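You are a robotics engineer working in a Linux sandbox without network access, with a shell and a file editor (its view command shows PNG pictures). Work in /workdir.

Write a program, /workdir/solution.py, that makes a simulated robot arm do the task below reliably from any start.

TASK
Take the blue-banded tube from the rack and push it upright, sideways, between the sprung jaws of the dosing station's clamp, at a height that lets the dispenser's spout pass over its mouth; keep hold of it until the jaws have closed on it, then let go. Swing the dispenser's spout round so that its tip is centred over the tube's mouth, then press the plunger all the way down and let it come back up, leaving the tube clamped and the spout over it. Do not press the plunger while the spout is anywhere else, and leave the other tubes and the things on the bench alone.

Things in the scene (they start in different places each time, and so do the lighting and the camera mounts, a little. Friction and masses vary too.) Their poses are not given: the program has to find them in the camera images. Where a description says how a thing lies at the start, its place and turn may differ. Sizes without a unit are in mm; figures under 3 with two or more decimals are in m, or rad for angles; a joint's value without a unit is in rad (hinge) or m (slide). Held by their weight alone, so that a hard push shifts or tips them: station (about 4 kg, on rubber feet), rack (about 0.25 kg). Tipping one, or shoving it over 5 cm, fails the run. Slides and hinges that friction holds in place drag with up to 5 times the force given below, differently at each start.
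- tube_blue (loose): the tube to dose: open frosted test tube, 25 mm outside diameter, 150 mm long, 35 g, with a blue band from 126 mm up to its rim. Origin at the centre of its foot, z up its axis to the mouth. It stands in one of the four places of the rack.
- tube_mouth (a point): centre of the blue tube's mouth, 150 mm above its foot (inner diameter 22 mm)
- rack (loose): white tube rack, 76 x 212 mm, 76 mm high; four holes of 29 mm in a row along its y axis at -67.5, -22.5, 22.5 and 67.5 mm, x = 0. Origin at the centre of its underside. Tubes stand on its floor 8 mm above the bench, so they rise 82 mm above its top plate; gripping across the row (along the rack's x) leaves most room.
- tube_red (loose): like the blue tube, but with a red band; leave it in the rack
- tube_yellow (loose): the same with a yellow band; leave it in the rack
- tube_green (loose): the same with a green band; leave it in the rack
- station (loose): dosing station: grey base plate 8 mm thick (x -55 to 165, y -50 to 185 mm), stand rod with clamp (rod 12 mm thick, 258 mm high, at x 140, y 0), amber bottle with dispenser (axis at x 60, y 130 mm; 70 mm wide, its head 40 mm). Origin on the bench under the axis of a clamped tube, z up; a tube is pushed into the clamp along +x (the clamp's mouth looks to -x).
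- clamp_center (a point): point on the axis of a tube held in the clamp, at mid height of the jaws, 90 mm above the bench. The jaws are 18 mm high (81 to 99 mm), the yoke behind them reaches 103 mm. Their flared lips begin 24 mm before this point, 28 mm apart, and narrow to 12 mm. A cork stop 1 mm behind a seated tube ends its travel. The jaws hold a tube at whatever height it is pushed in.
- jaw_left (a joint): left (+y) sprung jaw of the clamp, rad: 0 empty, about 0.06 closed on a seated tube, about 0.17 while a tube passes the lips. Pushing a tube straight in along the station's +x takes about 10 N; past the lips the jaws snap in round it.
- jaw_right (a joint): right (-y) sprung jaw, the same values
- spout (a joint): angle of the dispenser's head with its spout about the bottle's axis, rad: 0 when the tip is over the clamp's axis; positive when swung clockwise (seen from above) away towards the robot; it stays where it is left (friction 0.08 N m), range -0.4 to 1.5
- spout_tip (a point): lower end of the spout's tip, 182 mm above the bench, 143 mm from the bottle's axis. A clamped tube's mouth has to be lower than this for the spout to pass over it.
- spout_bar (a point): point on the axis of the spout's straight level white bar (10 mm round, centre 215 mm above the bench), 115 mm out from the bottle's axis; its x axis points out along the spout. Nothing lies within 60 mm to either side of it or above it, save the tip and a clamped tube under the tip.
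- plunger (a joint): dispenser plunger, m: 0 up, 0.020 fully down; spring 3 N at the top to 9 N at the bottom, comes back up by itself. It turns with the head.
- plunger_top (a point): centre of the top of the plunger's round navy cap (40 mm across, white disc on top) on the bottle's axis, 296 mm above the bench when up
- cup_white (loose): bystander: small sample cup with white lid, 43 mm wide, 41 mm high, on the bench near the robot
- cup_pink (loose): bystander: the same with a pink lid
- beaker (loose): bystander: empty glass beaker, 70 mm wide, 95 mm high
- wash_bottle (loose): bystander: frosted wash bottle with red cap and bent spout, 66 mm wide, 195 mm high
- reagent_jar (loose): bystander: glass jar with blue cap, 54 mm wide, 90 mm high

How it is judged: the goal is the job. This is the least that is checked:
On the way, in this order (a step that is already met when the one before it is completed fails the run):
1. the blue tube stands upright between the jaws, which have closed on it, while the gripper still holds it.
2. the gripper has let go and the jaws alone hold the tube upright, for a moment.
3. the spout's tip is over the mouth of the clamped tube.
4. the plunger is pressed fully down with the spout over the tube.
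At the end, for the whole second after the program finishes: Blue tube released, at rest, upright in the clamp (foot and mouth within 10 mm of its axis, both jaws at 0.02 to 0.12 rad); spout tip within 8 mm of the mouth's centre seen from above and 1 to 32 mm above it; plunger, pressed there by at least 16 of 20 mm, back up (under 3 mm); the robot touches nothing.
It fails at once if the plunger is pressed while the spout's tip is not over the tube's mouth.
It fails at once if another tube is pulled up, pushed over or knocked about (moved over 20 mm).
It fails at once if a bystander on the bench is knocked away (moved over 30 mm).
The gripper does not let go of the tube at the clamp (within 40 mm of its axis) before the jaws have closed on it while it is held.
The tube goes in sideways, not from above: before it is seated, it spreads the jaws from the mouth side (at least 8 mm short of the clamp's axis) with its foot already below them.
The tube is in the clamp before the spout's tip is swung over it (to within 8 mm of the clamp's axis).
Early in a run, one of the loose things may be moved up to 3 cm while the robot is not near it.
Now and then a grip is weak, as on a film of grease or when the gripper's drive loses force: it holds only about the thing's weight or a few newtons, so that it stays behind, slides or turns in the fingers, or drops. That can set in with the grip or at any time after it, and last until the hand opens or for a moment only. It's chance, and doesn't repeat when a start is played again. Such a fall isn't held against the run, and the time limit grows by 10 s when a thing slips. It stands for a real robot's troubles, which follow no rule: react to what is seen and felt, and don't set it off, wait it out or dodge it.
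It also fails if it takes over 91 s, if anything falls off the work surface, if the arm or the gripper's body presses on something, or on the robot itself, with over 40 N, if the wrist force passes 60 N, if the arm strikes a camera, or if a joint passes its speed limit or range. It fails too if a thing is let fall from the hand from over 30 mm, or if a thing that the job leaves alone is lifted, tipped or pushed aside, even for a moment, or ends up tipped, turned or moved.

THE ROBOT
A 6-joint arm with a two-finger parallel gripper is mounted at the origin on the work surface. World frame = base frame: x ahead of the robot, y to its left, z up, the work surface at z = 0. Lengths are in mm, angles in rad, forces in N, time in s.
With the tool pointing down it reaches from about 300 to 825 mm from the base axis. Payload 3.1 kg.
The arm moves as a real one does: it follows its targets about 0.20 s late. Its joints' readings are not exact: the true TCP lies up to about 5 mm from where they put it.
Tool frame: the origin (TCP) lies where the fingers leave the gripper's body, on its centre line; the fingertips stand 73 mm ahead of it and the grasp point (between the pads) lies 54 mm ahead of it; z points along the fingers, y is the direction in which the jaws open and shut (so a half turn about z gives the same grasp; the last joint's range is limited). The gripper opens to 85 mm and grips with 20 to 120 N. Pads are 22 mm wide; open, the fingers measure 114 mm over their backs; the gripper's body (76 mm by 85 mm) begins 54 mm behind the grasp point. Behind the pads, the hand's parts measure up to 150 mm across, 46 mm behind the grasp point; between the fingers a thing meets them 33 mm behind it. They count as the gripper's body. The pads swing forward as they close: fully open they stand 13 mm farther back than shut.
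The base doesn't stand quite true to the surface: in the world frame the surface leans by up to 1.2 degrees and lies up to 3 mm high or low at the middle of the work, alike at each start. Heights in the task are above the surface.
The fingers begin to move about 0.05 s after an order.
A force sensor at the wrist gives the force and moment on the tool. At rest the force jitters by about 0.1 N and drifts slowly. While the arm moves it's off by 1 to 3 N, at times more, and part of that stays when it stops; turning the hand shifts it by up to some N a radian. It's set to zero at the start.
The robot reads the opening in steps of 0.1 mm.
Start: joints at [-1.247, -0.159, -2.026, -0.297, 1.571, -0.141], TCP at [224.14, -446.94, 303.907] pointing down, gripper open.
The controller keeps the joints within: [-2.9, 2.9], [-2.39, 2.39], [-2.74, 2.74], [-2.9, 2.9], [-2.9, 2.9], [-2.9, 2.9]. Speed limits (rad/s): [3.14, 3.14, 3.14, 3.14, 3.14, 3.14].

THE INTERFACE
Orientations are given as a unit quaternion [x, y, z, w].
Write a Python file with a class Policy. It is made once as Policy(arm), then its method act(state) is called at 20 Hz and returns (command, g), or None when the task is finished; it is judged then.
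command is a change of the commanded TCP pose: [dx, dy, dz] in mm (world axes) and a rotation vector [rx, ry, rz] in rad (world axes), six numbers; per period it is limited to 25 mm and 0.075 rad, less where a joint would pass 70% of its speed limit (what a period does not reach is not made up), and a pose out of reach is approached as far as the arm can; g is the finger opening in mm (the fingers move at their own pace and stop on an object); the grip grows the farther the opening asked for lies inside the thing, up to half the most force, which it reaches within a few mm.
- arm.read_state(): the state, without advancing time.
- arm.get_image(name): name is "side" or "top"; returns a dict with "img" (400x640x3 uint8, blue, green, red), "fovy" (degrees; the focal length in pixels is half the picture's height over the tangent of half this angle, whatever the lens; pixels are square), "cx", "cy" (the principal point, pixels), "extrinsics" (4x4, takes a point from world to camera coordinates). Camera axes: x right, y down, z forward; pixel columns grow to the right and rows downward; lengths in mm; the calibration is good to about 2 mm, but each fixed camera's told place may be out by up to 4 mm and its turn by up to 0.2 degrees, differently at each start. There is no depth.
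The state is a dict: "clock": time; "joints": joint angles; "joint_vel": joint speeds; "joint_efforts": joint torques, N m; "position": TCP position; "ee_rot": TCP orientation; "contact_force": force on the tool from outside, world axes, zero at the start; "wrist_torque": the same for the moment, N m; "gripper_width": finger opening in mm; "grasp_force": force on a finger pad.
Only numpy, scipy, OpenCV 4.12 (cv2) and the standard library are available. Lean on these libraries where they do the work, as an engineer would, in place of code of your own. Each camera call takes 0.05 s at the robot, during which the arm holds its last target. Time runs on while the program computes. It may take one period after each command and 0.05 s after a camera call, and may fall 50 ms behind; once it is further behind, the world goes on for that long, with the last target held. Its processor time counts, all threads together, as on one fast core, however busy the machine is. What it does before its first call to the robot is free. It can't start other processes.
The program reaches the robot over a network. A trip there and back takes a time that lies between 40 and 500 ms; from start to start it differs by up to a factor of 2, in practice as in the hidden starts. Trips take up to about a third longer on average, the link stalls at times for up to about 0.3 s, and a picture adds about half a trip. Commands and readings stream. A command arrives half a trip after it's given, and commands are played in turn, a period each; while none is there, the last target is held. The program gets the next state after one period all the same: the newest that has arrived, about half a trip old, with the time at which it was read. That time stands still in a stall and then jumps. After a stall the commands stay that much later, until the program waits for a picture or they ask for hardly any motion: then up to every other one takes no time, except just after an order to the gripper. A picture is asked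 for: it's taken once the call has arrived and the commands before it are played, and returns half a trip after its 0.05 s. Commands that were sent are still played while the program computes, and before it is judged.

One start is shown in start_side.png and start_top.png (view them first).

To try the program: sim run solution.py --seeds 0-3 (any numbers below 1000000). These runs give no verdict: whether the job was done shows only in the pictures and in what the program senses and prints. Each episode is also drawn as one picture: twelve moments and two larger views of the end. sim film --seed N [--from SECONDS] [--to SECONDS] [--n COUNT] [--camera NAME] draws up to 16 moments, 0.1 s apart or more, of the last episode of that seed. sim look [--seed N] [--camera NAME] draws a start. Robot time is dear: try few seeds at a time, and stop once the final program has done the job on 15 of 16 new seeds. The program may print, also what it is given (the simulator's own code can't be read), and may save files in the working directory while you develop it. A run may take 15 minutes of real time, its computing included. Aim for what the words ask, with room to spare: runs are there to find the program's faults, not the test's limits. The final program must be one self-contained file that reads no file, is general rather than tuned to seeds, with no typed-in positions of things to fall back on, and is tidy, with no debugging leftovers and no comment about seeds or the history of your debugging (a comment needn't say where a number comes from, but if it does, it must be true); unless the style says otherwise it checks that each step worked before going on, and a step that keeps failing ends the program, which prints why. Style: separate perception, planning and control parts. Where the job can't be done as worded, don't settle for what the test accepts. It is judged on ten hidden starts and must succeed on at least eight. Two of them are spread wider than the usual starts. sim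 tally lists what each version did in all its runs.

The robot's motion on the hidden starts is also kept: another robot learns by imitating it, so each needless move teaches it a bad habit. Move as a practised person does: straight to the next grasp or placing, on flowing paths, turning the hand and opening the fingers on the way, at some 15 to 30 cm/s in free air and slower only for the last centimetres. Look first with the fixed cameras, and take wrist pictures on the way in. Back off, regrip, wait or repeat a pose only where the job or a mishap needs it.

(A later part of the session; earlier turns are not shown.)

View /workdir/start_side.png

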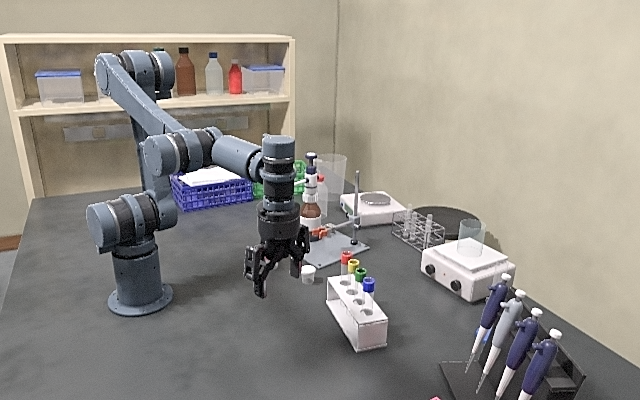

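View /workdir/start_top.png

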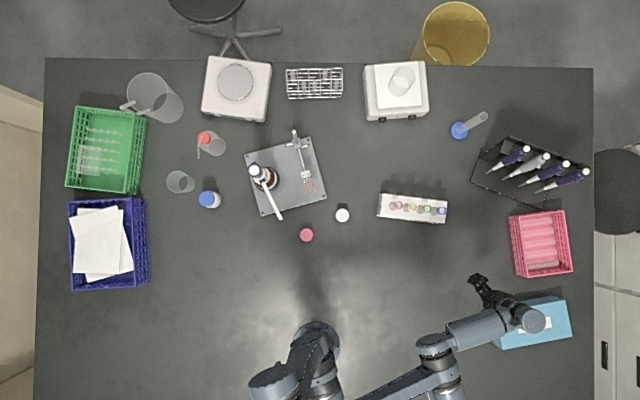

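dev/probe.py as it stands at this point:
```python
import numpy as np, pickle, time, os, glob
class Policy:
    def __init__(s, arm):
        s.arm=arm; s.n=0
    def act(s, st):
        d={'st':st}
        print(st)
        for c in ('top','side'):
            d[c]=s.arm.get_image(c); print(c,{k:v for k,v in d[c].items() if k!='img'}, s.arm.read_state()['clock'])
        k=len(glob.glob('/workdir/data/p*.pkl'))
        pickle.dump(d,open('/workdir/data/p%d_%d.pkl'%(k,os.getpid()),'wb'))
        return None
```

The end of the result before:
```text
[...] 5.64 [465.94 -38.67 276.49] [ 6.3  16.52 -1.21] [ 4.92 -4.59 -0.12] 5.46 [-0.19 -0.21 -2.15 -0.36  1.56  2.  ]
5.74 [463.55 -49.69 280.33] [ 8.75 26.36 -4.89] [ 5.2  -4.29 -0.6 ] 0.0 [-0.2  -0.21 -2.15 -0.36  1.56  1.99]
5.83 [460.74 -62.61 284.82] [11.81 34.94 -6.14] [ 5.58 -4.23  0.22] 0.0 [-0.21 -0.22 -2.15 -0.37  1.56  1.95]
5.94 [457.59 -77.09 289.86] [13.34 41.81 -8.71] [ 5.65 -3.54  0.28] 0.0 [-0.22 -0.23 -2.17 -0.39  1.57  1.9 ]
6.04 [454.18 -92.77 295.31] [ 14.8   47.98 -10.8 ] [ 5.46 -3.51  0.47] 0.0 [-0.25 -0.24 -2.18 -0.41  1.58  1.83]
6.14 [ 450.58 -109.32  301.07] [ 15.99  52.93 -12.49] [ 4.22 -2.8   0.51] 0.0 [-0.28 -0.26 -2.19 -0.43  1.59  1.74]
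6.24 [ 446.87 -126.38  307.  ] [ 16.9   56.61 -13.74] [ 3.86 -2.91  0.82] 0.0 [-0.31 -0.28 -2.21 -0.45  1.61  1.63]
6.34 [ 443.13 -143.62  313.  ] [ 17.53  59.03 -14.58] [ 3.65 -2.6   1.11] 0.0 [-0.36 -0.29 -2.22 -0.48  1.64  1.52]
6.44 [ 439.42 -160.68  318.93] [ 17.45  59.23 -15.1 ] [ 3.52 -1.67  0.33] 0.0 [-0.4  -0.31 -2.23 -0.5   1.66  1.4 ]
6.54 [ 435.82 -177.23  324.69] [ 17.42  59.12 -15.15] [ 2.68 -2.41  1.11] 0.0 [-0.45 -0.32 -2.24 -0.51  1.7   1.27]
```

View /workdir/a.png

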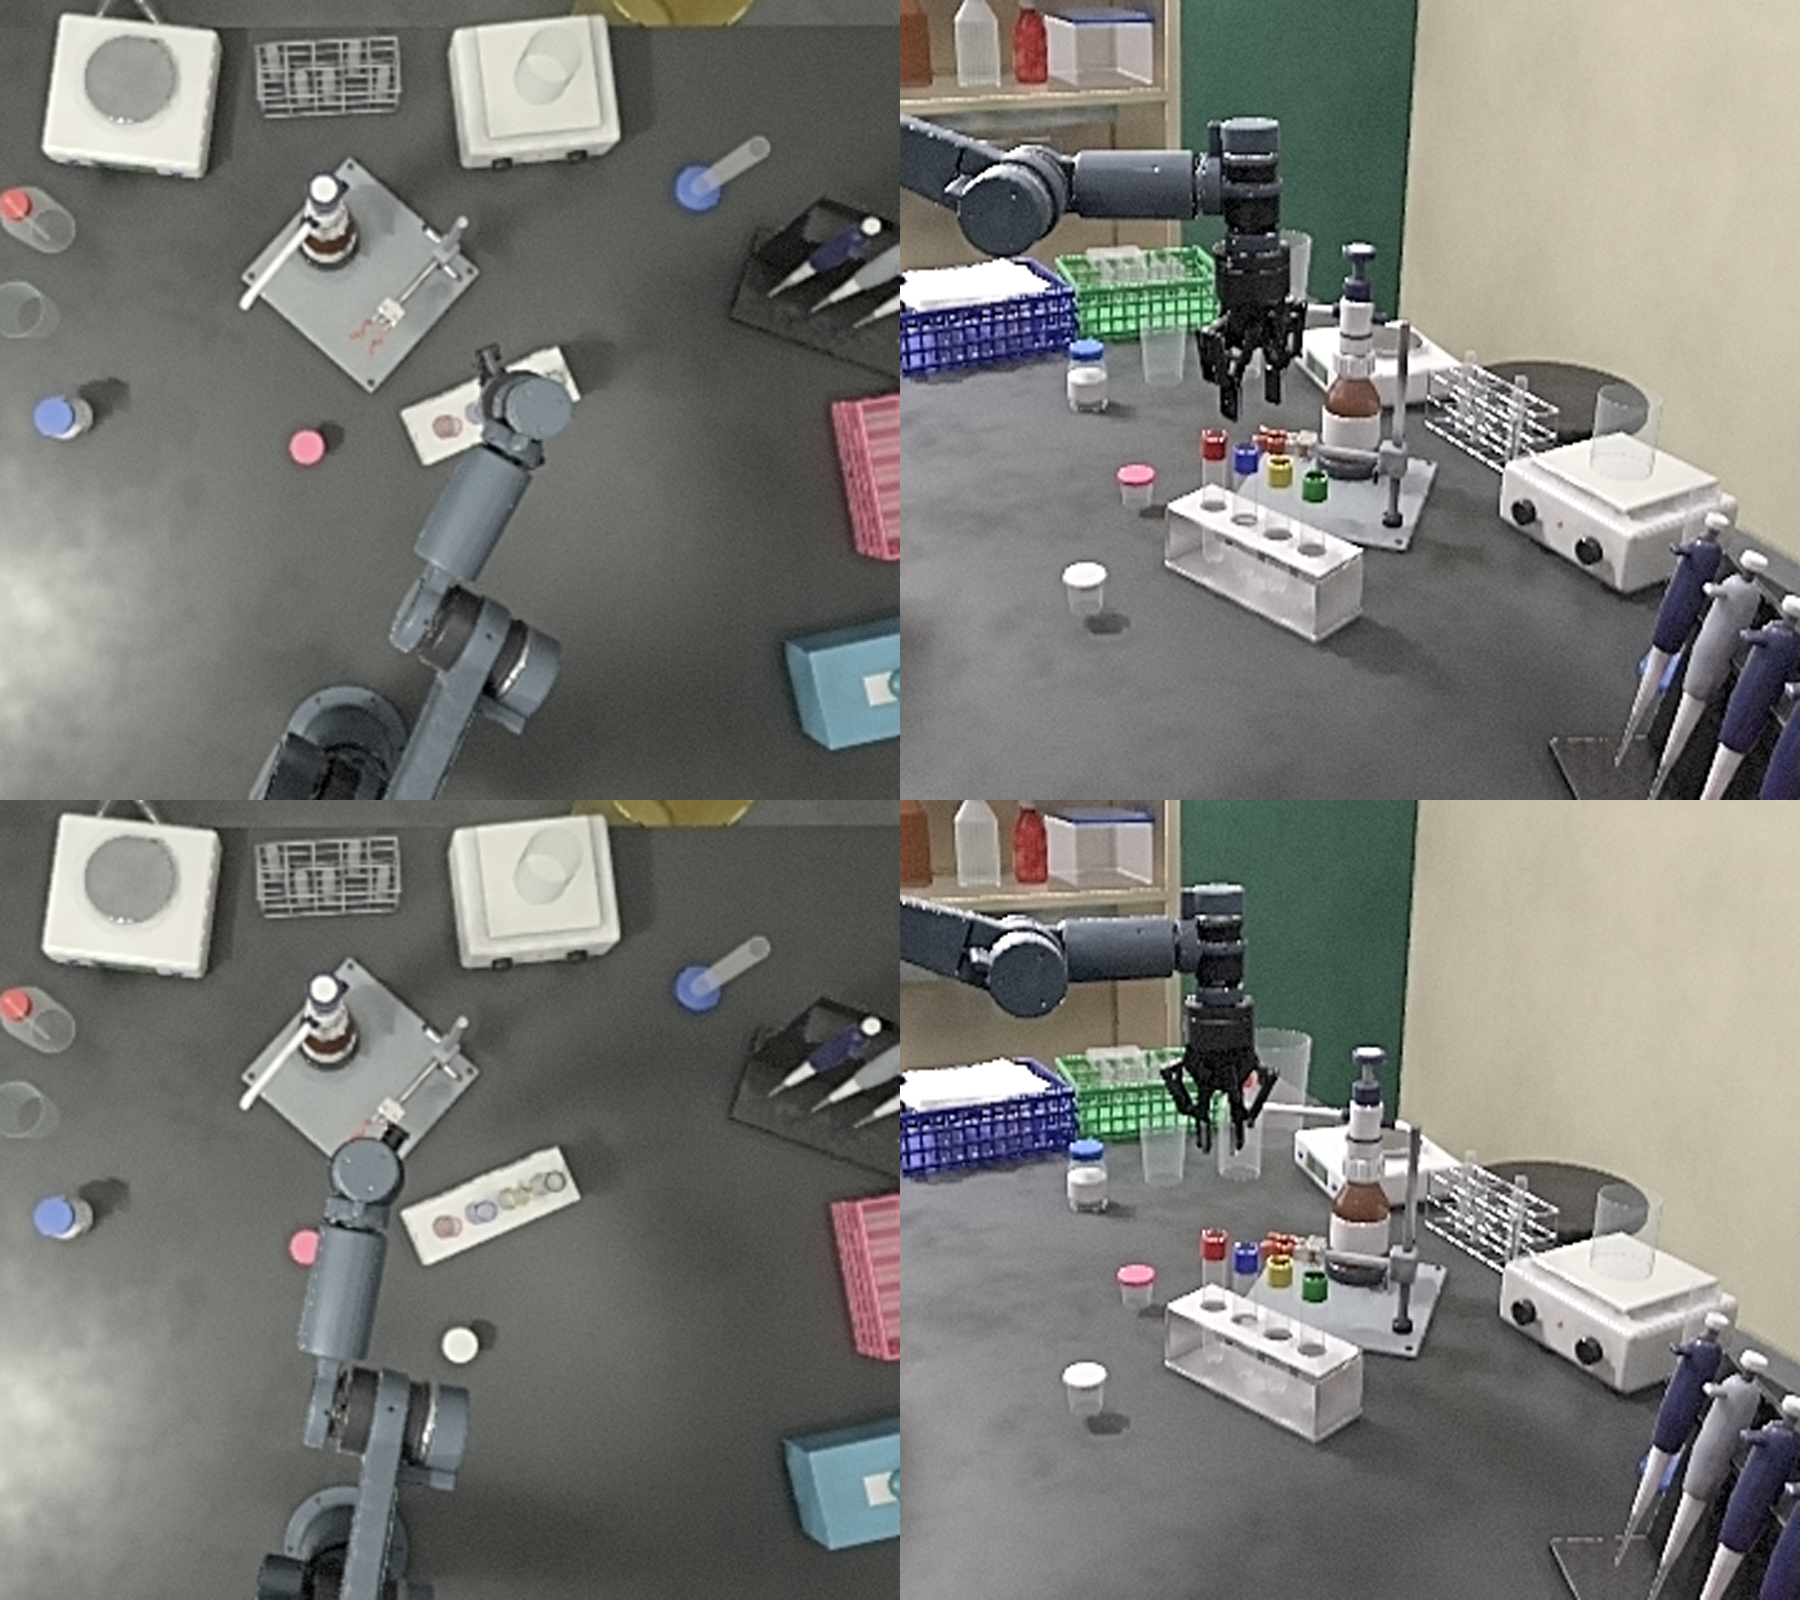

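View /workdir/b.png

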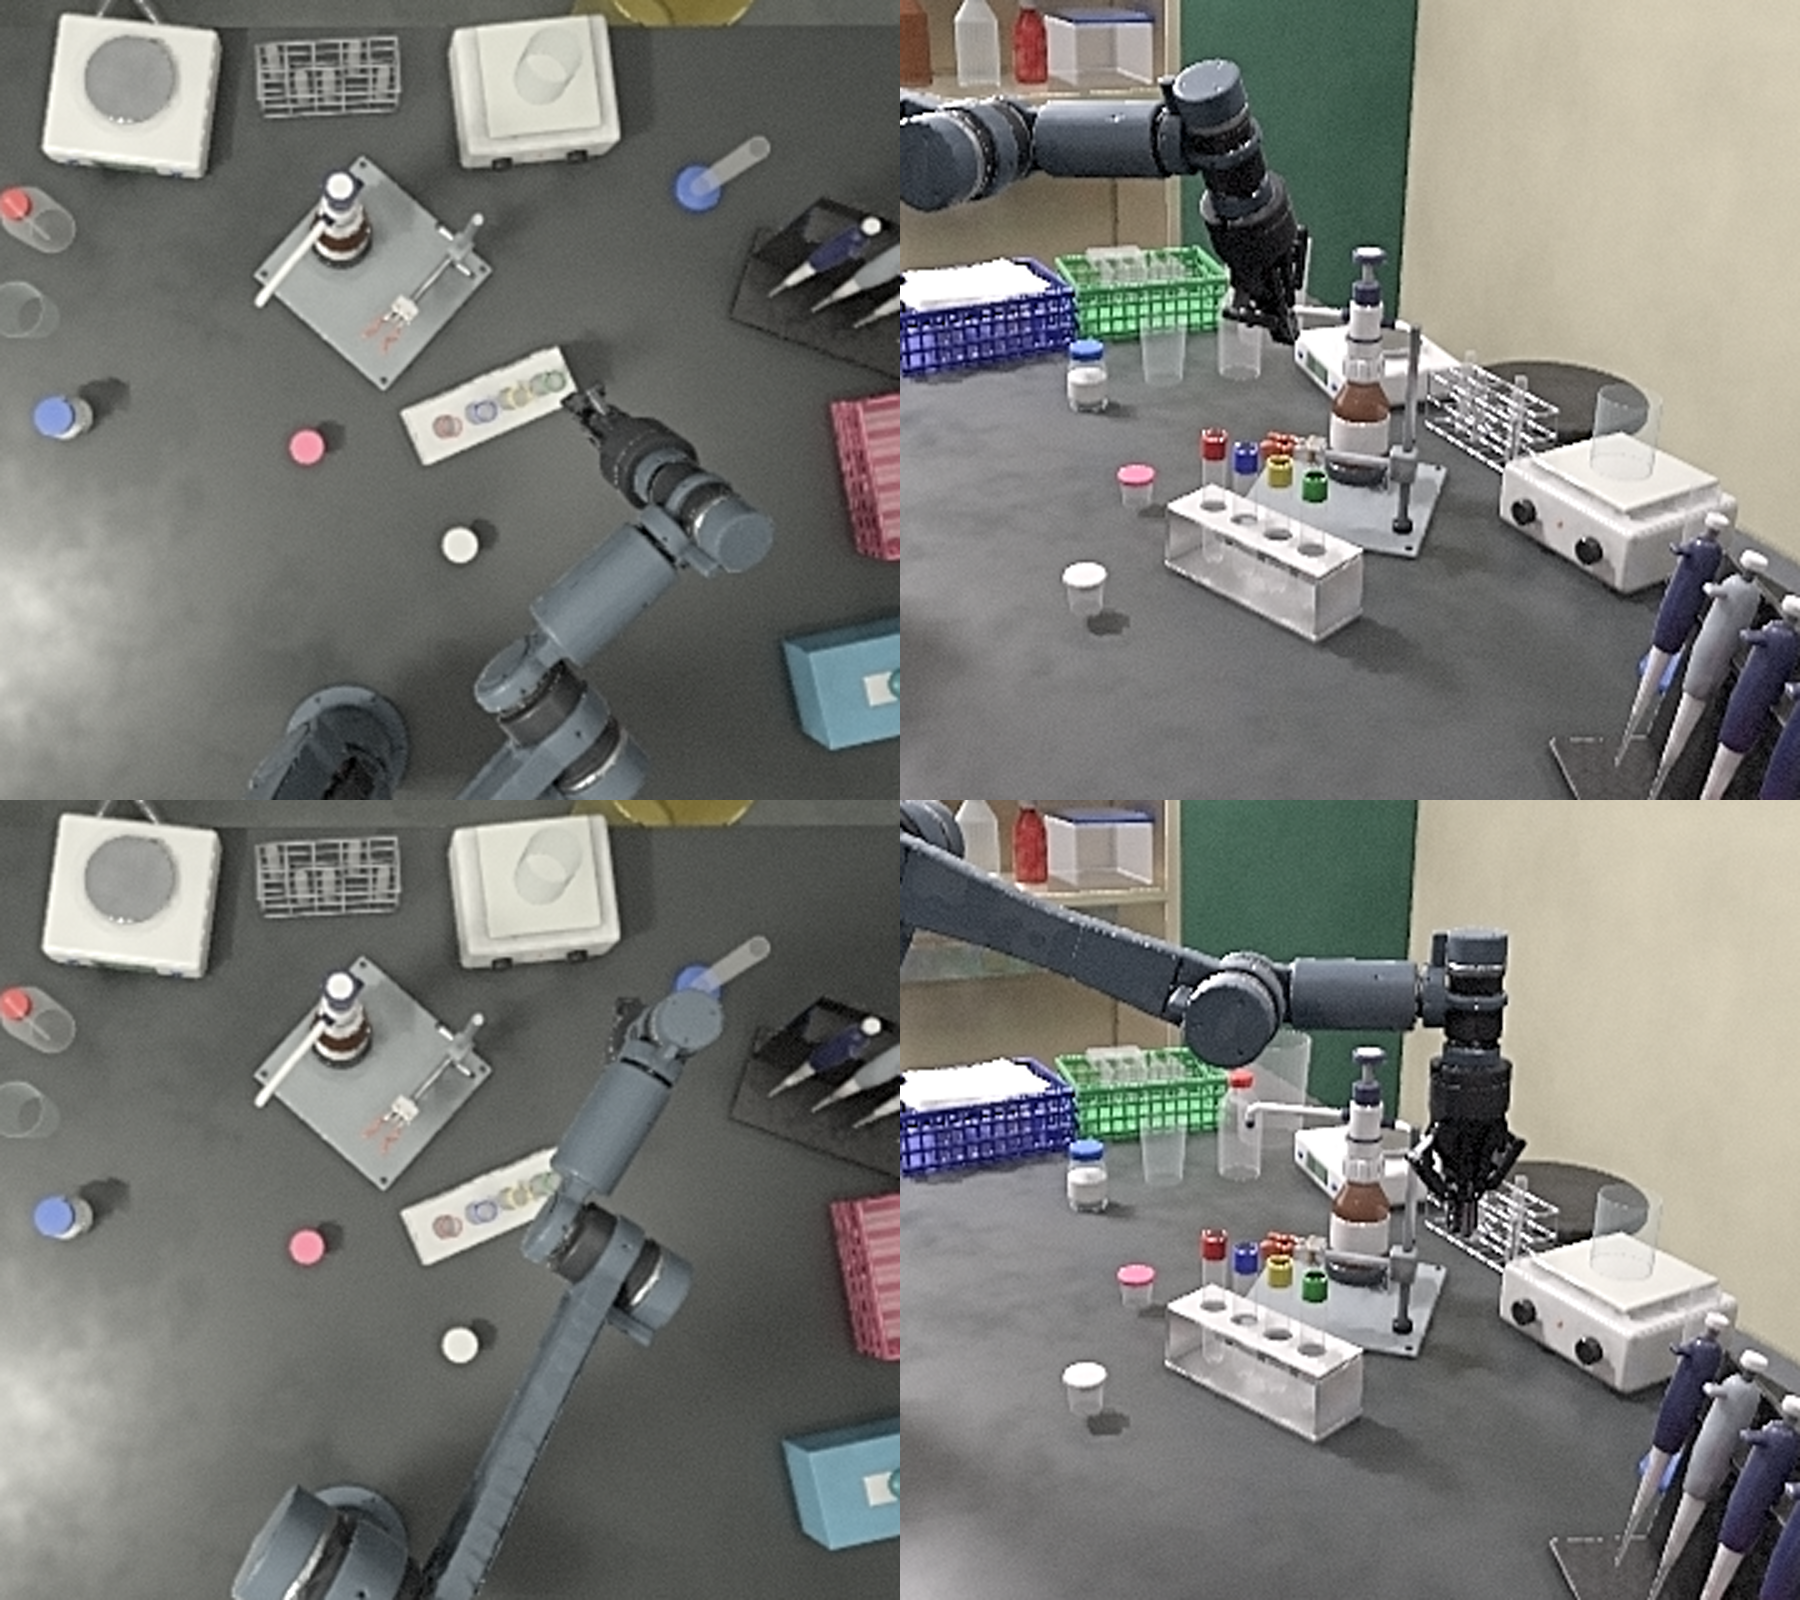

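```bash
cd /workdir; cat > dev/kin.py <<'E'
import pickle,numpy as np
from scipy.spatial.transform import Rotation as R
from scipy.optimize import least_squares
np.set_printoptions(precision=3,suppress=True,linewidth=200)
log,pics=pickle.load(open('data/kin.pkl','rb'))
for t,s,st in pics:
    i=np.argmin([abs(l[0]['clock']-st['clock']) for l in log]); i-=2
    print(st['clock'],log[i][1],st['position']-log[i][1],(R.from_quat(st['ee_rot'])*R.from_quat(log[i][2]).inv()).as_rotvec()*1000,st['contact_force'],st['wrist_torque'],st['joints'])
Q=np.array([l[0]['joints'] for l in log]);P=np.array([l[0]['position'] for l in log]);RR=R.from_quat([l[0]['ee_rot'] for l in log])
def fk(q,x,sg):
    d1,a2,a3,d4,d5,d6=x[:6]
    r=R.from_rotvec(np.outer(q[:,0],[0,0,1]));p=np.tile([0,0,d1],(len(q),1))
    Y=lambda a:R.from_rotvec(np.outer(a,[0,1,0]))
    r=r*Y(sg[0]*q[:,1]);p=p+r.apply([0,0,a2])
    r=r*Y(sg[1]*q[:,2]);p=p+r.apply([0,0,a3])
    r=r*Y(sg[2]*q[:,3]);p=p+r.apply([0,d4,d5])
    r=r*R.from_rotvec(np.outer(sg[3]*q[:,4],[0,0,1]));p=p+r.apply([0,d6,0])
    return p,r
import itertools
for sg in itertools.product([1,-1],repeat=4):
    o=least_squares(lambda x:(fk(Q,x,sg)[0]-P).ravel(),[200,400,400,0,100,200.])
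    if o.cost<1e4: print(sg,o.x,o.cost,(fk(Q,o.x,sg)[1].inv()*RR*R.from_rotvec(np.outer(-Q[:,5],[0,0,1]))).as_matrix()[[0,150]])
E
python3 dev/kin.py
```

```text
2.8833 [ 440. -170.  260.] [ 2.182 -2.155  5.199] [-13.945  -2.097   3.141] [ 0.484 -0.13  -0.287] [ 0.013 -0.004 -0.014] [-0.516 -0.197 -2.179 -0.42   1.56   0.681]
5.3417 [470. -20. 270.] [ 2.247 -2.228  5.304] [-9.654 10.577  3.168] [ 5.084 -4.62  -0.057] [-0.14  -0.17   0.021] [-0.192 -0.212 -2.15  -0.358  1.559  2.005]
8.3083 [ 420. -250.  350.] [ 1.713 -2.967  5.226] [-13.606  -4.553  -5.657] [-0.846  0.113  2.015] [-0.15   0.245  0.012] [-0.841 -0.284 -2.069 -0.278  2.063  0.177]
10.7417 [ 600. -300.  260.] [ 2.21  -2.191  5.327] [-13.972   2.949   3.273] [ 2.714 -1.139 -0.024] [-0.029 -0.079 -0.   ] [-0.566  0.387 -1.537 -0.358  1.557  1.   ]
(1, -1, 1, 1) [ 234.23  338.05  356.35   70.29  207.65 -159.91] 4.65834986307491e-24 [[[ 0. -1.  0.]
  [ 0.  0. -1.]
  [ 1.  0.  0.]]

 [[ 0. -1.  0.]
  [ 0.  0. -1.]
  [ 1.  0.  0.]]]
(1, -1, -1, 1) [ 185.947  345.627  893.137   72.211 -266.942 -141.322] 5736.874673399142 [[[ 0.001 -1.     0.   ]
  [ 0.547  0.    -0.837]
  [ 0.837  0.001  0.547]]

 [[ 0.265 -0.961  0.079]
  [ 0.534  0.079 -0.842]
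  [ 0.803  0.265  0.534]]]
```

```bash
cd /workdir; rm data/p0*; sed -i 's/        print(st)//; s/; print(c,.*$//' dev/probe.py; for s in 0 1 2 3 4 6 7 8 14 18 20 21; do sim run dev/probe.py --seeds $s >/dev/null; mv data/p*_*.pkl data/s$s.pkl; done; python3 -c "
import pickle,glob,numpy as np,cv2
from scipy.spatial.transform import Rotation as R
np.set_printoptions(precision=2,suppress=True,linewidth=200)
ims=[]
for s in [0,1,2,3,4,6,7,8,14,18,20,21]:
  d=pickle.load(open(f'data/s{s}.pkl','rb'))
  o=[]
  for c in ('top','side'):
    E=d[c]['extrinsics'];o+=[-E[:3,:3].T@E[:3,3],round(d[c]['fovy'],1)]
  print(s,d['st']['position'],(d['st']['joints']-[-1.247, -0.159, -2.026, -0.297, 1.571, -0.141])*1000,*o)
  ims.append(d['top']['img'][100:260,210:470])
cv2.imwrite('a.png',cv2.resize(np.vstack([np.hstack([ims[9],ims[10]]),np.hstack([ims[8],ims[3]])]),None,fx=3.6,fy=3.6,interpolation=cv2.INTER_CUBIC))
"
```

View /workdir/a.png

```text
0 [ 221.93 -444.77  298.65] [-3.24  0.5  -6.87  7.71  0.97 -0.02] [ 442.66   -4.01 1321.13] 53.8 [  -30.15 -1185.03   679.24] 45.0
1 [ 221.93 -444.77  298.65] [-3.23  0.51 -6.89  7.7   0.98  0.  ] [ 427.96    5.71 1344.04] 53.8 [  -30.43 -1170.56   693.48] 45.0
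2 [ 221.94 -444.77  298.65] [-3.22  0.51 -6.88  7.71  0.97  0.01] [ 437.68   23.61 1347.05] 53.8 [  -34.4  -1167.95   714.96] 45.0
3 [ 221.93 -444.76  298.64] [-3.23  0.51 -6.89  7.71  0.99 -0.  ] [ 450.96    6.68 1348.12] 53.8 [  -50.56 -1163.09   679.38] 45.0
4 [ 221.93 -444.77  298.64] [-3.23  0.51 -6.88  7.71  0.98 -0.  ] [ 428.67   -7.12 1348.23] 53.8 [  -14.5  -1197.07   707.62] 45.0
6 [ 221.93 -444.77  298.65] [-3.24  0.5  -6.89  7.7   0.96  0.01] [ 464.81   -8.26 1335.77] 53.8 [  -29.01 -1186.4    690.9 ] 45.0
7 [ 221.93 -444.77  298.65] [-3.24  0.51 -6.89  7.69  0.98 -0.01] [ 425.02   -2.59 1327.54] 53.8 [  -47.82 -1190.49   698.68] 45.0
8 [ 221.93 -444.76  298.64] [-3.23  0.51 -6.9   7.71  0.98  0.01] [ 458.83   15.81 1337.84] 53.8 [  -14.46 -1182.44   716.23] 45.0
14 [ 221.93 -444.76  298.63] [-3.24  0.51 -6.91  7.71  1.    0.  ] [ 458.31    4.19 1340.04] 53.8 [  -38.38 -1188.35   697.08] 45.0
18 [ 221.93 -444.77  298.65] [-3.22  0.51 -6.89  7.69  0.97  0.  ] [ 447.08  -10.82 1347.85] 53.8 [  -40.6  -1176.14   712.34] 45.0
20 [ 221.93 -444.77  298.65] [-3.23  0.51 -6.89  7.7   0.97 -0.  ] [ 459.3    23.25 1347.67] 53.8 [  -41.55 -1195.18   689.44] 45.0
21 [ 221.93 -444.77  298.65] [-3.23  0.5  -6.89  7.7   0.98 -0.  ] [ 458.64   22.36 1331.11] 53.8 [  -36.62 -1171.54   697.57] 45.0
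```

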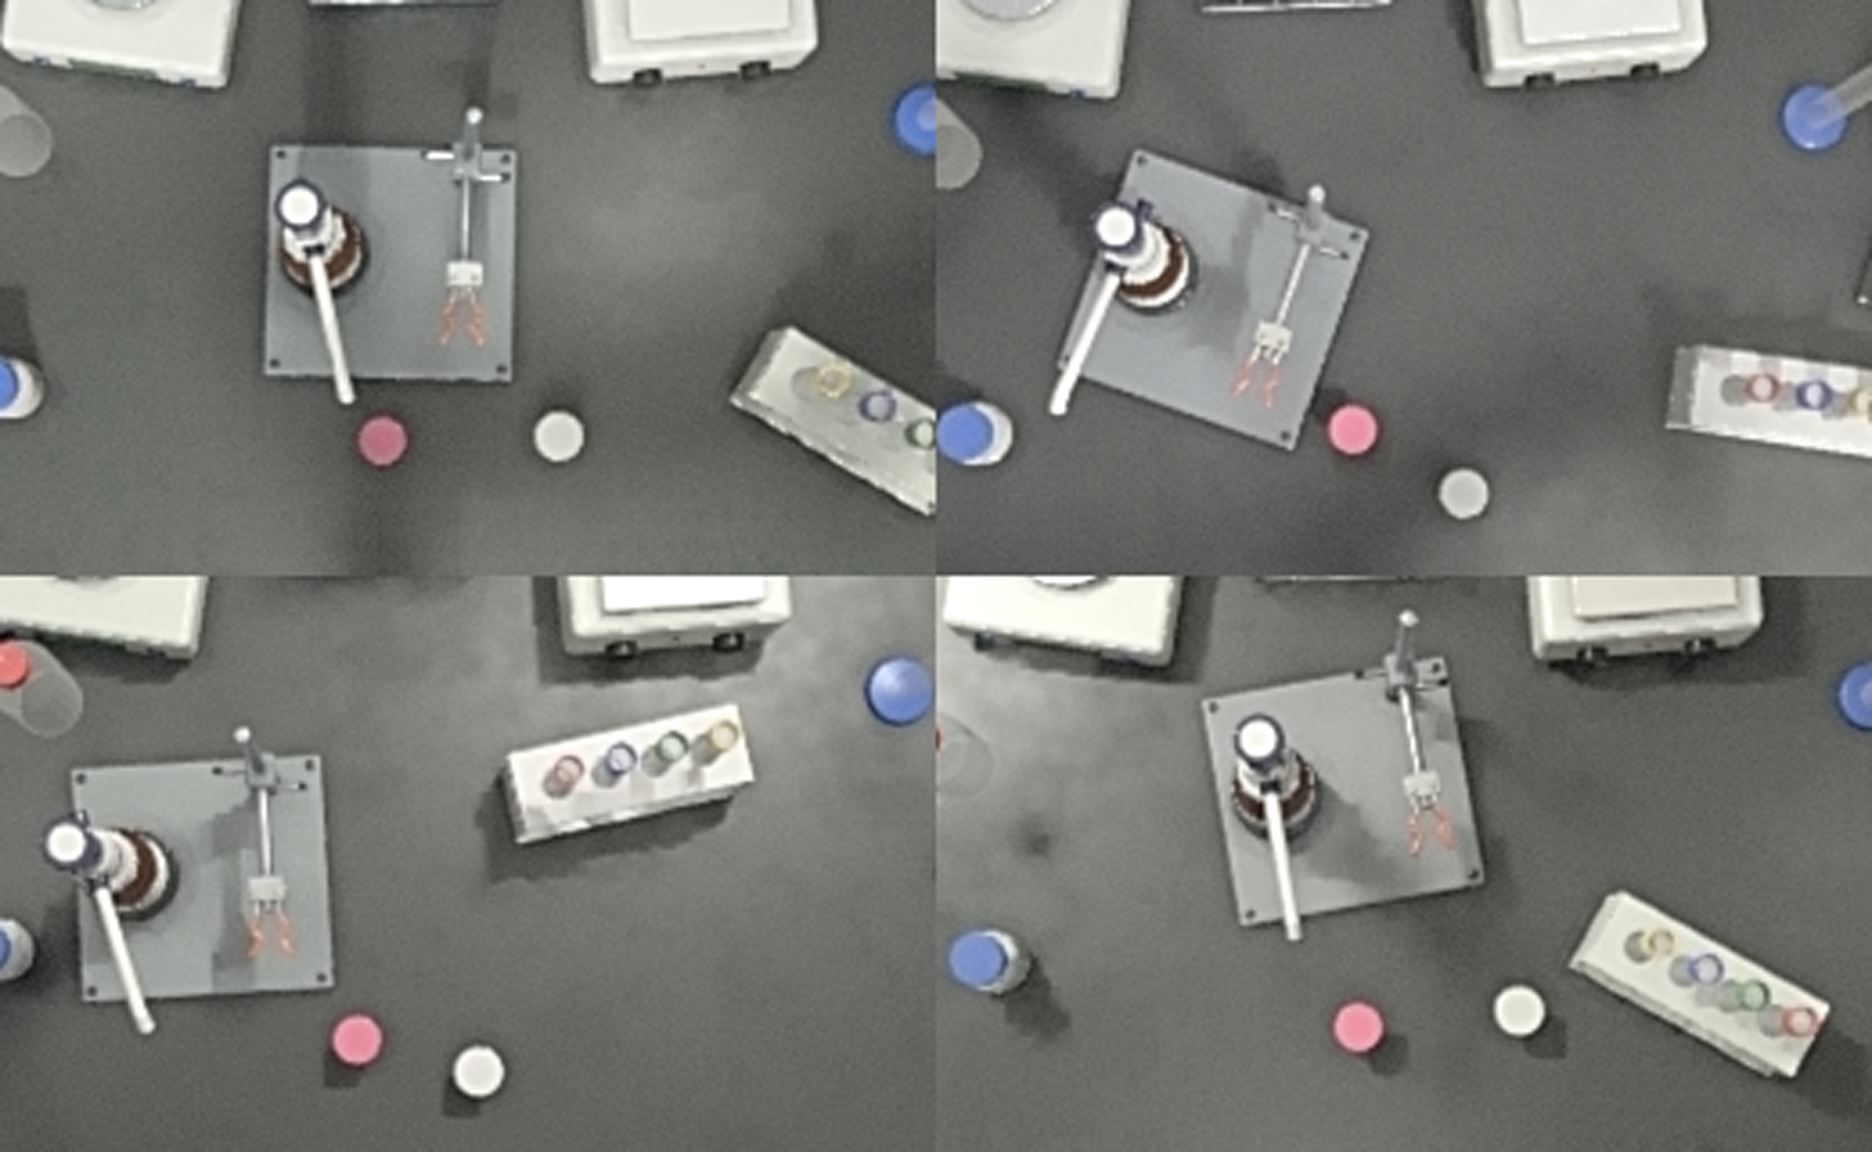

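```bash
cd /workdir; cat > dev/perc.py <<'E'
import cv2
import numpy as np
from scipy.optimize import least_squares
from scipy.spatial.transform import Rotation

cv2.setNumThreads(1)
X, Y, Z = np.eye(3)
PLATE_X, PLATE_Y, PLATE_TOP = (-55., 165.), (-50., 185.), 8.
BOTTLE = np.array([60., 130., 0.])
RACK_HALF, RACK_TOP = np.array([38., 106.]), 76.
HOLES = (-67.5, -22.5, 22.5, 67.5)
SPOUT_ZERO = np.arctan2(-BOTTLE[1], -BOTTLE[0])

def heading(angle):
    angle = np.asarray(angle, float)
    return np.stack([np.cos(angle), np.sin(angle), np.zeros_like(angle)], -1)

def place(pose, points):
    c, s = np.cos(pose[2]), np.sin(pose[2])
    return np.asarray(points, float) @ np.array([[c, s, 0], [-s, c, 0], [0, 0, 1]]) + [pose[0], pose[1], 0]

def circle(radius, n=24):
    return radius * heading(np.arange(n) * 2 * np.pi / n)

class View:
    def __init__(self, shot, bench=np.eye(4)):
        self.bgr = shot["img"].astype(np.float32)
        self.grey = cv2.GaussianBlur(self.bgr.mean(2), (0, 0), 0.6)
        self.focal = len(self.grey) / 2 / np.tan(np.radians(shot["fovy"]) / 2)
        self.centre = np.array([shot["cx"], shot["cy"]])
        e = np.asarray(shot["extrinsics"]) @ bench
        self.rot, self.eye = e[:3, :3], -e[:3, :3].T @ e[:3, 3]

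    def project(self, points):
        p = (np.asarray(points, float) - self.eye) @ self.rot.T
        return self.centre + self.focal * p[..., :2] / p[..., 2:]

    def ray(self, pixel):
        uv = (np.asarray(pixel, float) - self.centre) / self.focal
        return np.concatenate([uv, np.ones_like(uv[..., :1])], -1) @ self.rot

    def at_height(self, pixel, z):
        d = self.ray(pixel)
        return self.eye + d * (z - self.eye[2]) / d[..., 2:]

    def read(self, layer, pixels):
        p = np.asarray(pixels, np.float32)
        m = p.reshape(-1, p.shape[-2], 2)
        return cv2.remap(layer, m, None, cv2.INTER_LINEAR, borderMode=cv2.BORDER_REPLICATE).reshape(p.shape[:-1])

    def sample(self, layer, points):
        return self.read(layer, self.project(points))

    def tint(self, channel):
        others = np.delete(self.bgr, channel, 2).max(2)
        return self.bgr[..., channel] - others


def outline(xs, ys, heights, n=20):
    t = np.linspace(0.06, 0.94, n)[:, None]
    corners = np.array([[xs[0], ys[0], 0], [xs[1], ys[0], 0], [xs[1], ys[1], 0], [xs[0], ys[1], 0]])
    pts = [corners[i] * (1 - t) + corners[(i + 1) % 4] * t + heights[i] * Z for i in range(4)]
    return np.vstack(pts), np.repeat([-Y, X, Y, -X], n, 0)


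def edge_strength(view, points, normals):
    return view.sample(view.grey, points - 3.5 * normals) - view.sample(view.grey, points + 3.5 * normals)


def fit_outline(view, pose, points, normals, weights=1.):
    pose = np.array(pose, float)
    for reach in (9., 5., 4.):
        steps = np.arange(-reach, reach + .1, .5)
        p, n = place(pose, points), place((0, 0, pose[2]), normals)
        drop = edge_strength(view, p[:, None] + steps[:, None] * n[:, None], n[:, None])
        best = drop.argmax(1)
        seen = (drop.max(1) > 10) & (best > 0) & (best < len(steps) - 1)
        if seen.sum() < 10:
            return pose, 0.
        lever = np.cross(p - [pose[0], pose[1], 0], n)[:, 2]
        jac = np.c_[n[:, :2], lever / 100][seen]
        w = (weights * np.ones(len(p)))[seen]
        step = least_squares(lambda d: np.r_[w * (jac @ d - steps[best][seen]), .05 * d], np.zeros(3), loss="cauchy").x
        pose += step / [1, 1, 100]
    return pose, np.sum(abs(jac @ step - steps[best][seen]) < 2) / len(points)


def find_plungers(view, count=6):
    r = view.focal / (view.eye[2] - 296)
    d = np.hypot(*np.mgrid[-10:11, -10:11]) / r
    kernel = lambda m: (m / m.sum()).astype(np.float32)
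    disc, ring = kernel(d < 11), kernel((d > 16) & (d < 20))
    ring_mean = cv2.filter2D(view.grey, -1, ring)
    spread = np.sqrt(np.maximum(cv2.filter2D(view.grey ** 2, -1, ring) - ring_mean ** 2, 0))
    score = cv2.filter2D(view.grey, -1, disc) - ring_mean - spread + 3 * np.minimum(cv2.filter2D(view.tint(0), -1, ring), 15)
    v, u = np.nonzero(score == cv2.dilate(score, np.ones((11, 11))))
    order = np.argsort(-score[v, u])[:count]
    found = []
    for i in order:
        vv, uu = np.mgrid[-7:8, -7:8]
        px = np.stack([u[i] + uu, v[i] + vv], -1).astype(float)
        g = view.read(view.grey, px)
        w = np.clip(g - ring_mean[v[i], u[i]] - 40, 0, 80) * (np.hypot(uu, vv) < 17.5 * r) + 1e-6
        found.append((view.at_height((px * w[..., None]).sum((0, 1)) / w.sum(), 296), score[v[i], u[i]]))
    return found


def find_station(view):
    points, normals = outline(PLATE_X, PLATE_Y, [PLATE_TOP] * 4)
    jaws = np.array([[x, y, 97.] for x in (-20, -10, 0, 8) for y in (-12, 12)])
    orange = cv2.GaussianBlur(view.tint(2), (0, 0), 1.5)
    yaws = np.radians(np.arange(-110, 110, 1.5))
    turn = lambda p: np.stack([place((0, 0, a), p) for a in yaws])
    edge, out, jaw = turn(points - BOTTLE), turn(normals), turn(jaws - BOTTLE)
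    best = None
    for cap, cap_score in find_plungers(view):
        axis = cap * [1, 1, 0]
        drop = np.max([edge_strength(view, edge + axis + k * out, out) for k in (-4, 0, 4)], 0)
        score = np.clip(drop, 0, 30).mean(1) + np.clip(view.sample(orange, jaw + axis), 0, 15).mean(1) + cap_score / 10
        i = score.argmax()
        if best is None or score[i] > best[0]:
            best = score[i], yaws[i], cap
    sc, yaw, cap = best
    origin = cap - place((0, 0, yaw), BOTTLE)
    pose, support = fit_outline(view, (origin[0], origin[1], yaw), points, normals)
    return pose, cap, support, sc


def find_spout(view, pose, cap):
    foot = place(pose, BOTTLE)
    pivot = foot + (cap - foot) * 215 / 296
    angles = np.arange(-.5, 1.65, .005)
    along = heading(pose[2] + SPOUT_ZERO - angles)[:, None]
    bar = pivot + np.linspace(55, 130, 16)[:, None] * along
    side = np.cross(Z, along)
    level = lambda k: view.sample(view.grey, bar + k * side)
    ridge = (level(-2.5) + level(2.5)) / 2 - np.maximum(level(-10), level(10))
    score = ridge.mean(1)
    i = score.argmax()
    near = (abs(angles - angles[i]) < .06) * np.maximum(score - score[i] / 2, 0)
    return np.average(angles, weights=near + 1e-9), score[i]


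def rack_outline(view, pose):
    to_eye = place((0, 0, -pose[2]), view.eye - [pose[0], pose[1], 0])
    facing = np.array([-to_eye[1] > 106, to_eye[0] > 38, to_eye[1] > 106, -to_eye[0] > 38])
    points, normals = outline((-38, 38), (-106, 106), np.where(facing, 0, RACK_TOP))
    return points, normals, np.repeat(np.where(facing, .4, 1.), 20)


def rack_candidates(view, centre, span, yaws, count=5):
    cell = 4.
    grid = np.arange(-span, span + 1, cell)
    local = np.stack([*np.meshgrid(grid, grid, indexing="ij"), np.full((len(grid),) * 2, RACK_TOP)], -1)
    flat = view.sample(view.grey, local + [centre[0], centre[1], 0])
    mid = (len(grid) - 1) / 2
    found = []
    for yaw in yaws:
        g = cv2.warpAffine(flat, cv2.getRotationMatrix2D((mid, mid), -np.degrees(yaw), 1), flat.shape)
        strips, ends = cv2.blur(g, (51, 4)), cv2.blur(g, (4, 17))
        steps = [np.roll(strips, 7 * s, 0) - np.roll(strips, 13 * s, 0) for s in (1, -1)]
        steps += [np.roll(ends, 24 * s, 1) - np.roll(ends, 31 * s, 1) for s in (1, -1)]
        score = np.min(steps, 0) + np.mean(steps, 0)
        i, j = np.unravel_index(score.argmax(), score.shape)
        found.append((score[i, j], *place((*centre, yaw), [grid[i], grid[j], 0])[:2], yaw))
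    return sorted(found, reverse=True)[:count]


def band_tints(view, pose):
    blue = view.tint(0)
    wall = np.vstack([circle(12) + z * Z for z in (140, 148, 156)])
    return np.array([view.sample(blue, place(pose, wall + y * Y)).mean() for y in HOLES])


def find_rack(view):
    c = rack_candidates(view, (540, 0), 600, np.radians(np.arange(-90, 90, 6)))
    pose = c[0][1:]
    for _ in range(2):
        pose, support = fit_outline(view, pose, *rack_outline(view, pose))
    return pose, support, c
E
cat > dev/t1.py <<'E'
import sys,pickle,time; sys.path.insert(0,'dev')
from perc import *
np.set_printoptions(precision=2,suppress=True,linewidth=200)
S=[0,1,2,3,4,6,7,8,14,18,20,21];ims=[]
for s in S:
    d=pickle.load(open(f'data/s{s}.pkl','rb'));t=time.time();v=View(d['top'])
    pose,cap,sup,sc=find_station(v);t1=time.time();sp=find_spout(v,pose,cap);rp,rs,c=find_rack(v);t2=time.time()
    print(s,pose,(cap-place(pose,BOTTLE))[:2],'%.2f %.0f'%(sup,sc),np.array(sp),rp,'%.2f %.0f'%(rs,c[0][0]),band_tints(v,rp),'%.2f %.2f'%(t1-t,t2-t1))
    im=cv2.resize(d['top']['img'],None,fx=3,fy=3,interpolation=cv2.INTER_CUBIC)
    def dr(P,c=(0,0,255)):
        for u in v.project(P): cv2.circle(im,tuple(np.round(u*3+1).astype(int)),1,c,-1)
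    dr(place(pose,outline(PLATE_X,PLATE_Y,[8]*4)[0]));dr(place(rp,rack_outline(v,rp)[0]));dr([cap]);dr(place(pose,circle(12.5,8)+95*Z),(0,255,0))
    for y in HOLES: dr(place(rp,circle(12.5,8)+y*Y+158*Z),(0,255,0))
    ims.append(im[330:780,640:1500])
cv2.imwrite('a.png',np.vstack([np.hstack(ims[i:i+2]) for i in range(4,12,2)]))
E
python3 dev/t1.py
```

View /workdir/a.png

```text
0 [540.73 -33.11  -0.73] [ 4.52 -2.17] 0.86 56 [ 1.1  63.48] [ 451.2  -184.14    0.4 ] 0.75 231 [-15.45 -25.22   7.1  -23.69] 0.12 0.08
1 [494.06 131.19   0.08] [ 5.02 -2.53] 0.78 56 [ 1.11 77.16] [ 420.85 -220.75    0.15] 0.75 209 [  6.05 -27.53 -27.98 -16.71] 0.11 0.07
2 [517.32 -38.15  -0.63] [ 3.85 -1.5 ] 0.93 55 [ 1.23 55.71] [ 422.37 -232.1    -0.28] 0.97 248 [-15.04  11.04 -25.17 -23.57] 0.11 0.06
3 [599.11 -59.85   0.2 ] [ 4.55 -0.74] 0.82 54 [ 1.15 81.69] [ 462.46 -311.69   -0.48] 1.00 227 [-30.49 -17.89   6.09 -26.44] 0.10 0.06
4 [495.66 105.09  -0.04] [ 4.77 -1.13] 0.79 56 [ 0.9  65.32] [ 614.43 -337.2     0.05] 0.76 251 [-33.89  16.28 -29.54 -15.92] 0.11 0.07
6 [567.72   1.33   0.21] [ 4.57 -0.26] 0.82 56 [ 0.84 74.33] [ 623.21 -304.69   -0.45] 0.71 214 [-16.43  10.1  -27.02 -28.1 ] 0.11 0.06
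7 [549.67  48.43  -0.23] [ 4.22 -1.73] 0.66 54 [ 1.27 70.09] [ 616.04 -262.09    0.27] 0.86 249 [-24.63 -12.23 -25.87   8.36] 0.10 0.07
8 [569.4   67.76   0.28] [ 4.75 -1.06] 0.81 58 [ 1.29 84.43] [ 536.3  -362.69   -0.19] 0.86 229 [-31.87 -19.17   5.23 -29.49] 0.10 0.06
14 [497.04 107.83   0.08] [ 4.24 -0.37] 0.81 56 [ 0.88 93.21] [ 646.69 -209.67    0.24] 0.74 167 [-24.71 -11.54   4.72 -20.44] 0.10 0.05
18 [535.92 -39.28   0.  ] [ 4.64 -2.29] 0.78 56 [ 0.9  97.07] [ 449.76 -404.5    -0.51] 0.74 201 [-19.51 -12.5    3.17 -26.01] 0.09 0.05
20 [489.44  46.32  -0.34] [5.21 0.8 ] 0.91 58 [ 1.21 85.66] [ 464.39 -448.34   -0.14] 0.99 196 [-15.14 -26.02  12.33 -21.64] 0.09 0.05
21 [487.56 122.69  -0.51] [ 3.5  -2.14] 0.70 52 [ 1.26 81.37] [ 568.09 -143.36    0.17] 0.69 210 [-13.64 -21.3    4.27 -20.31] 0.09 0.05
```

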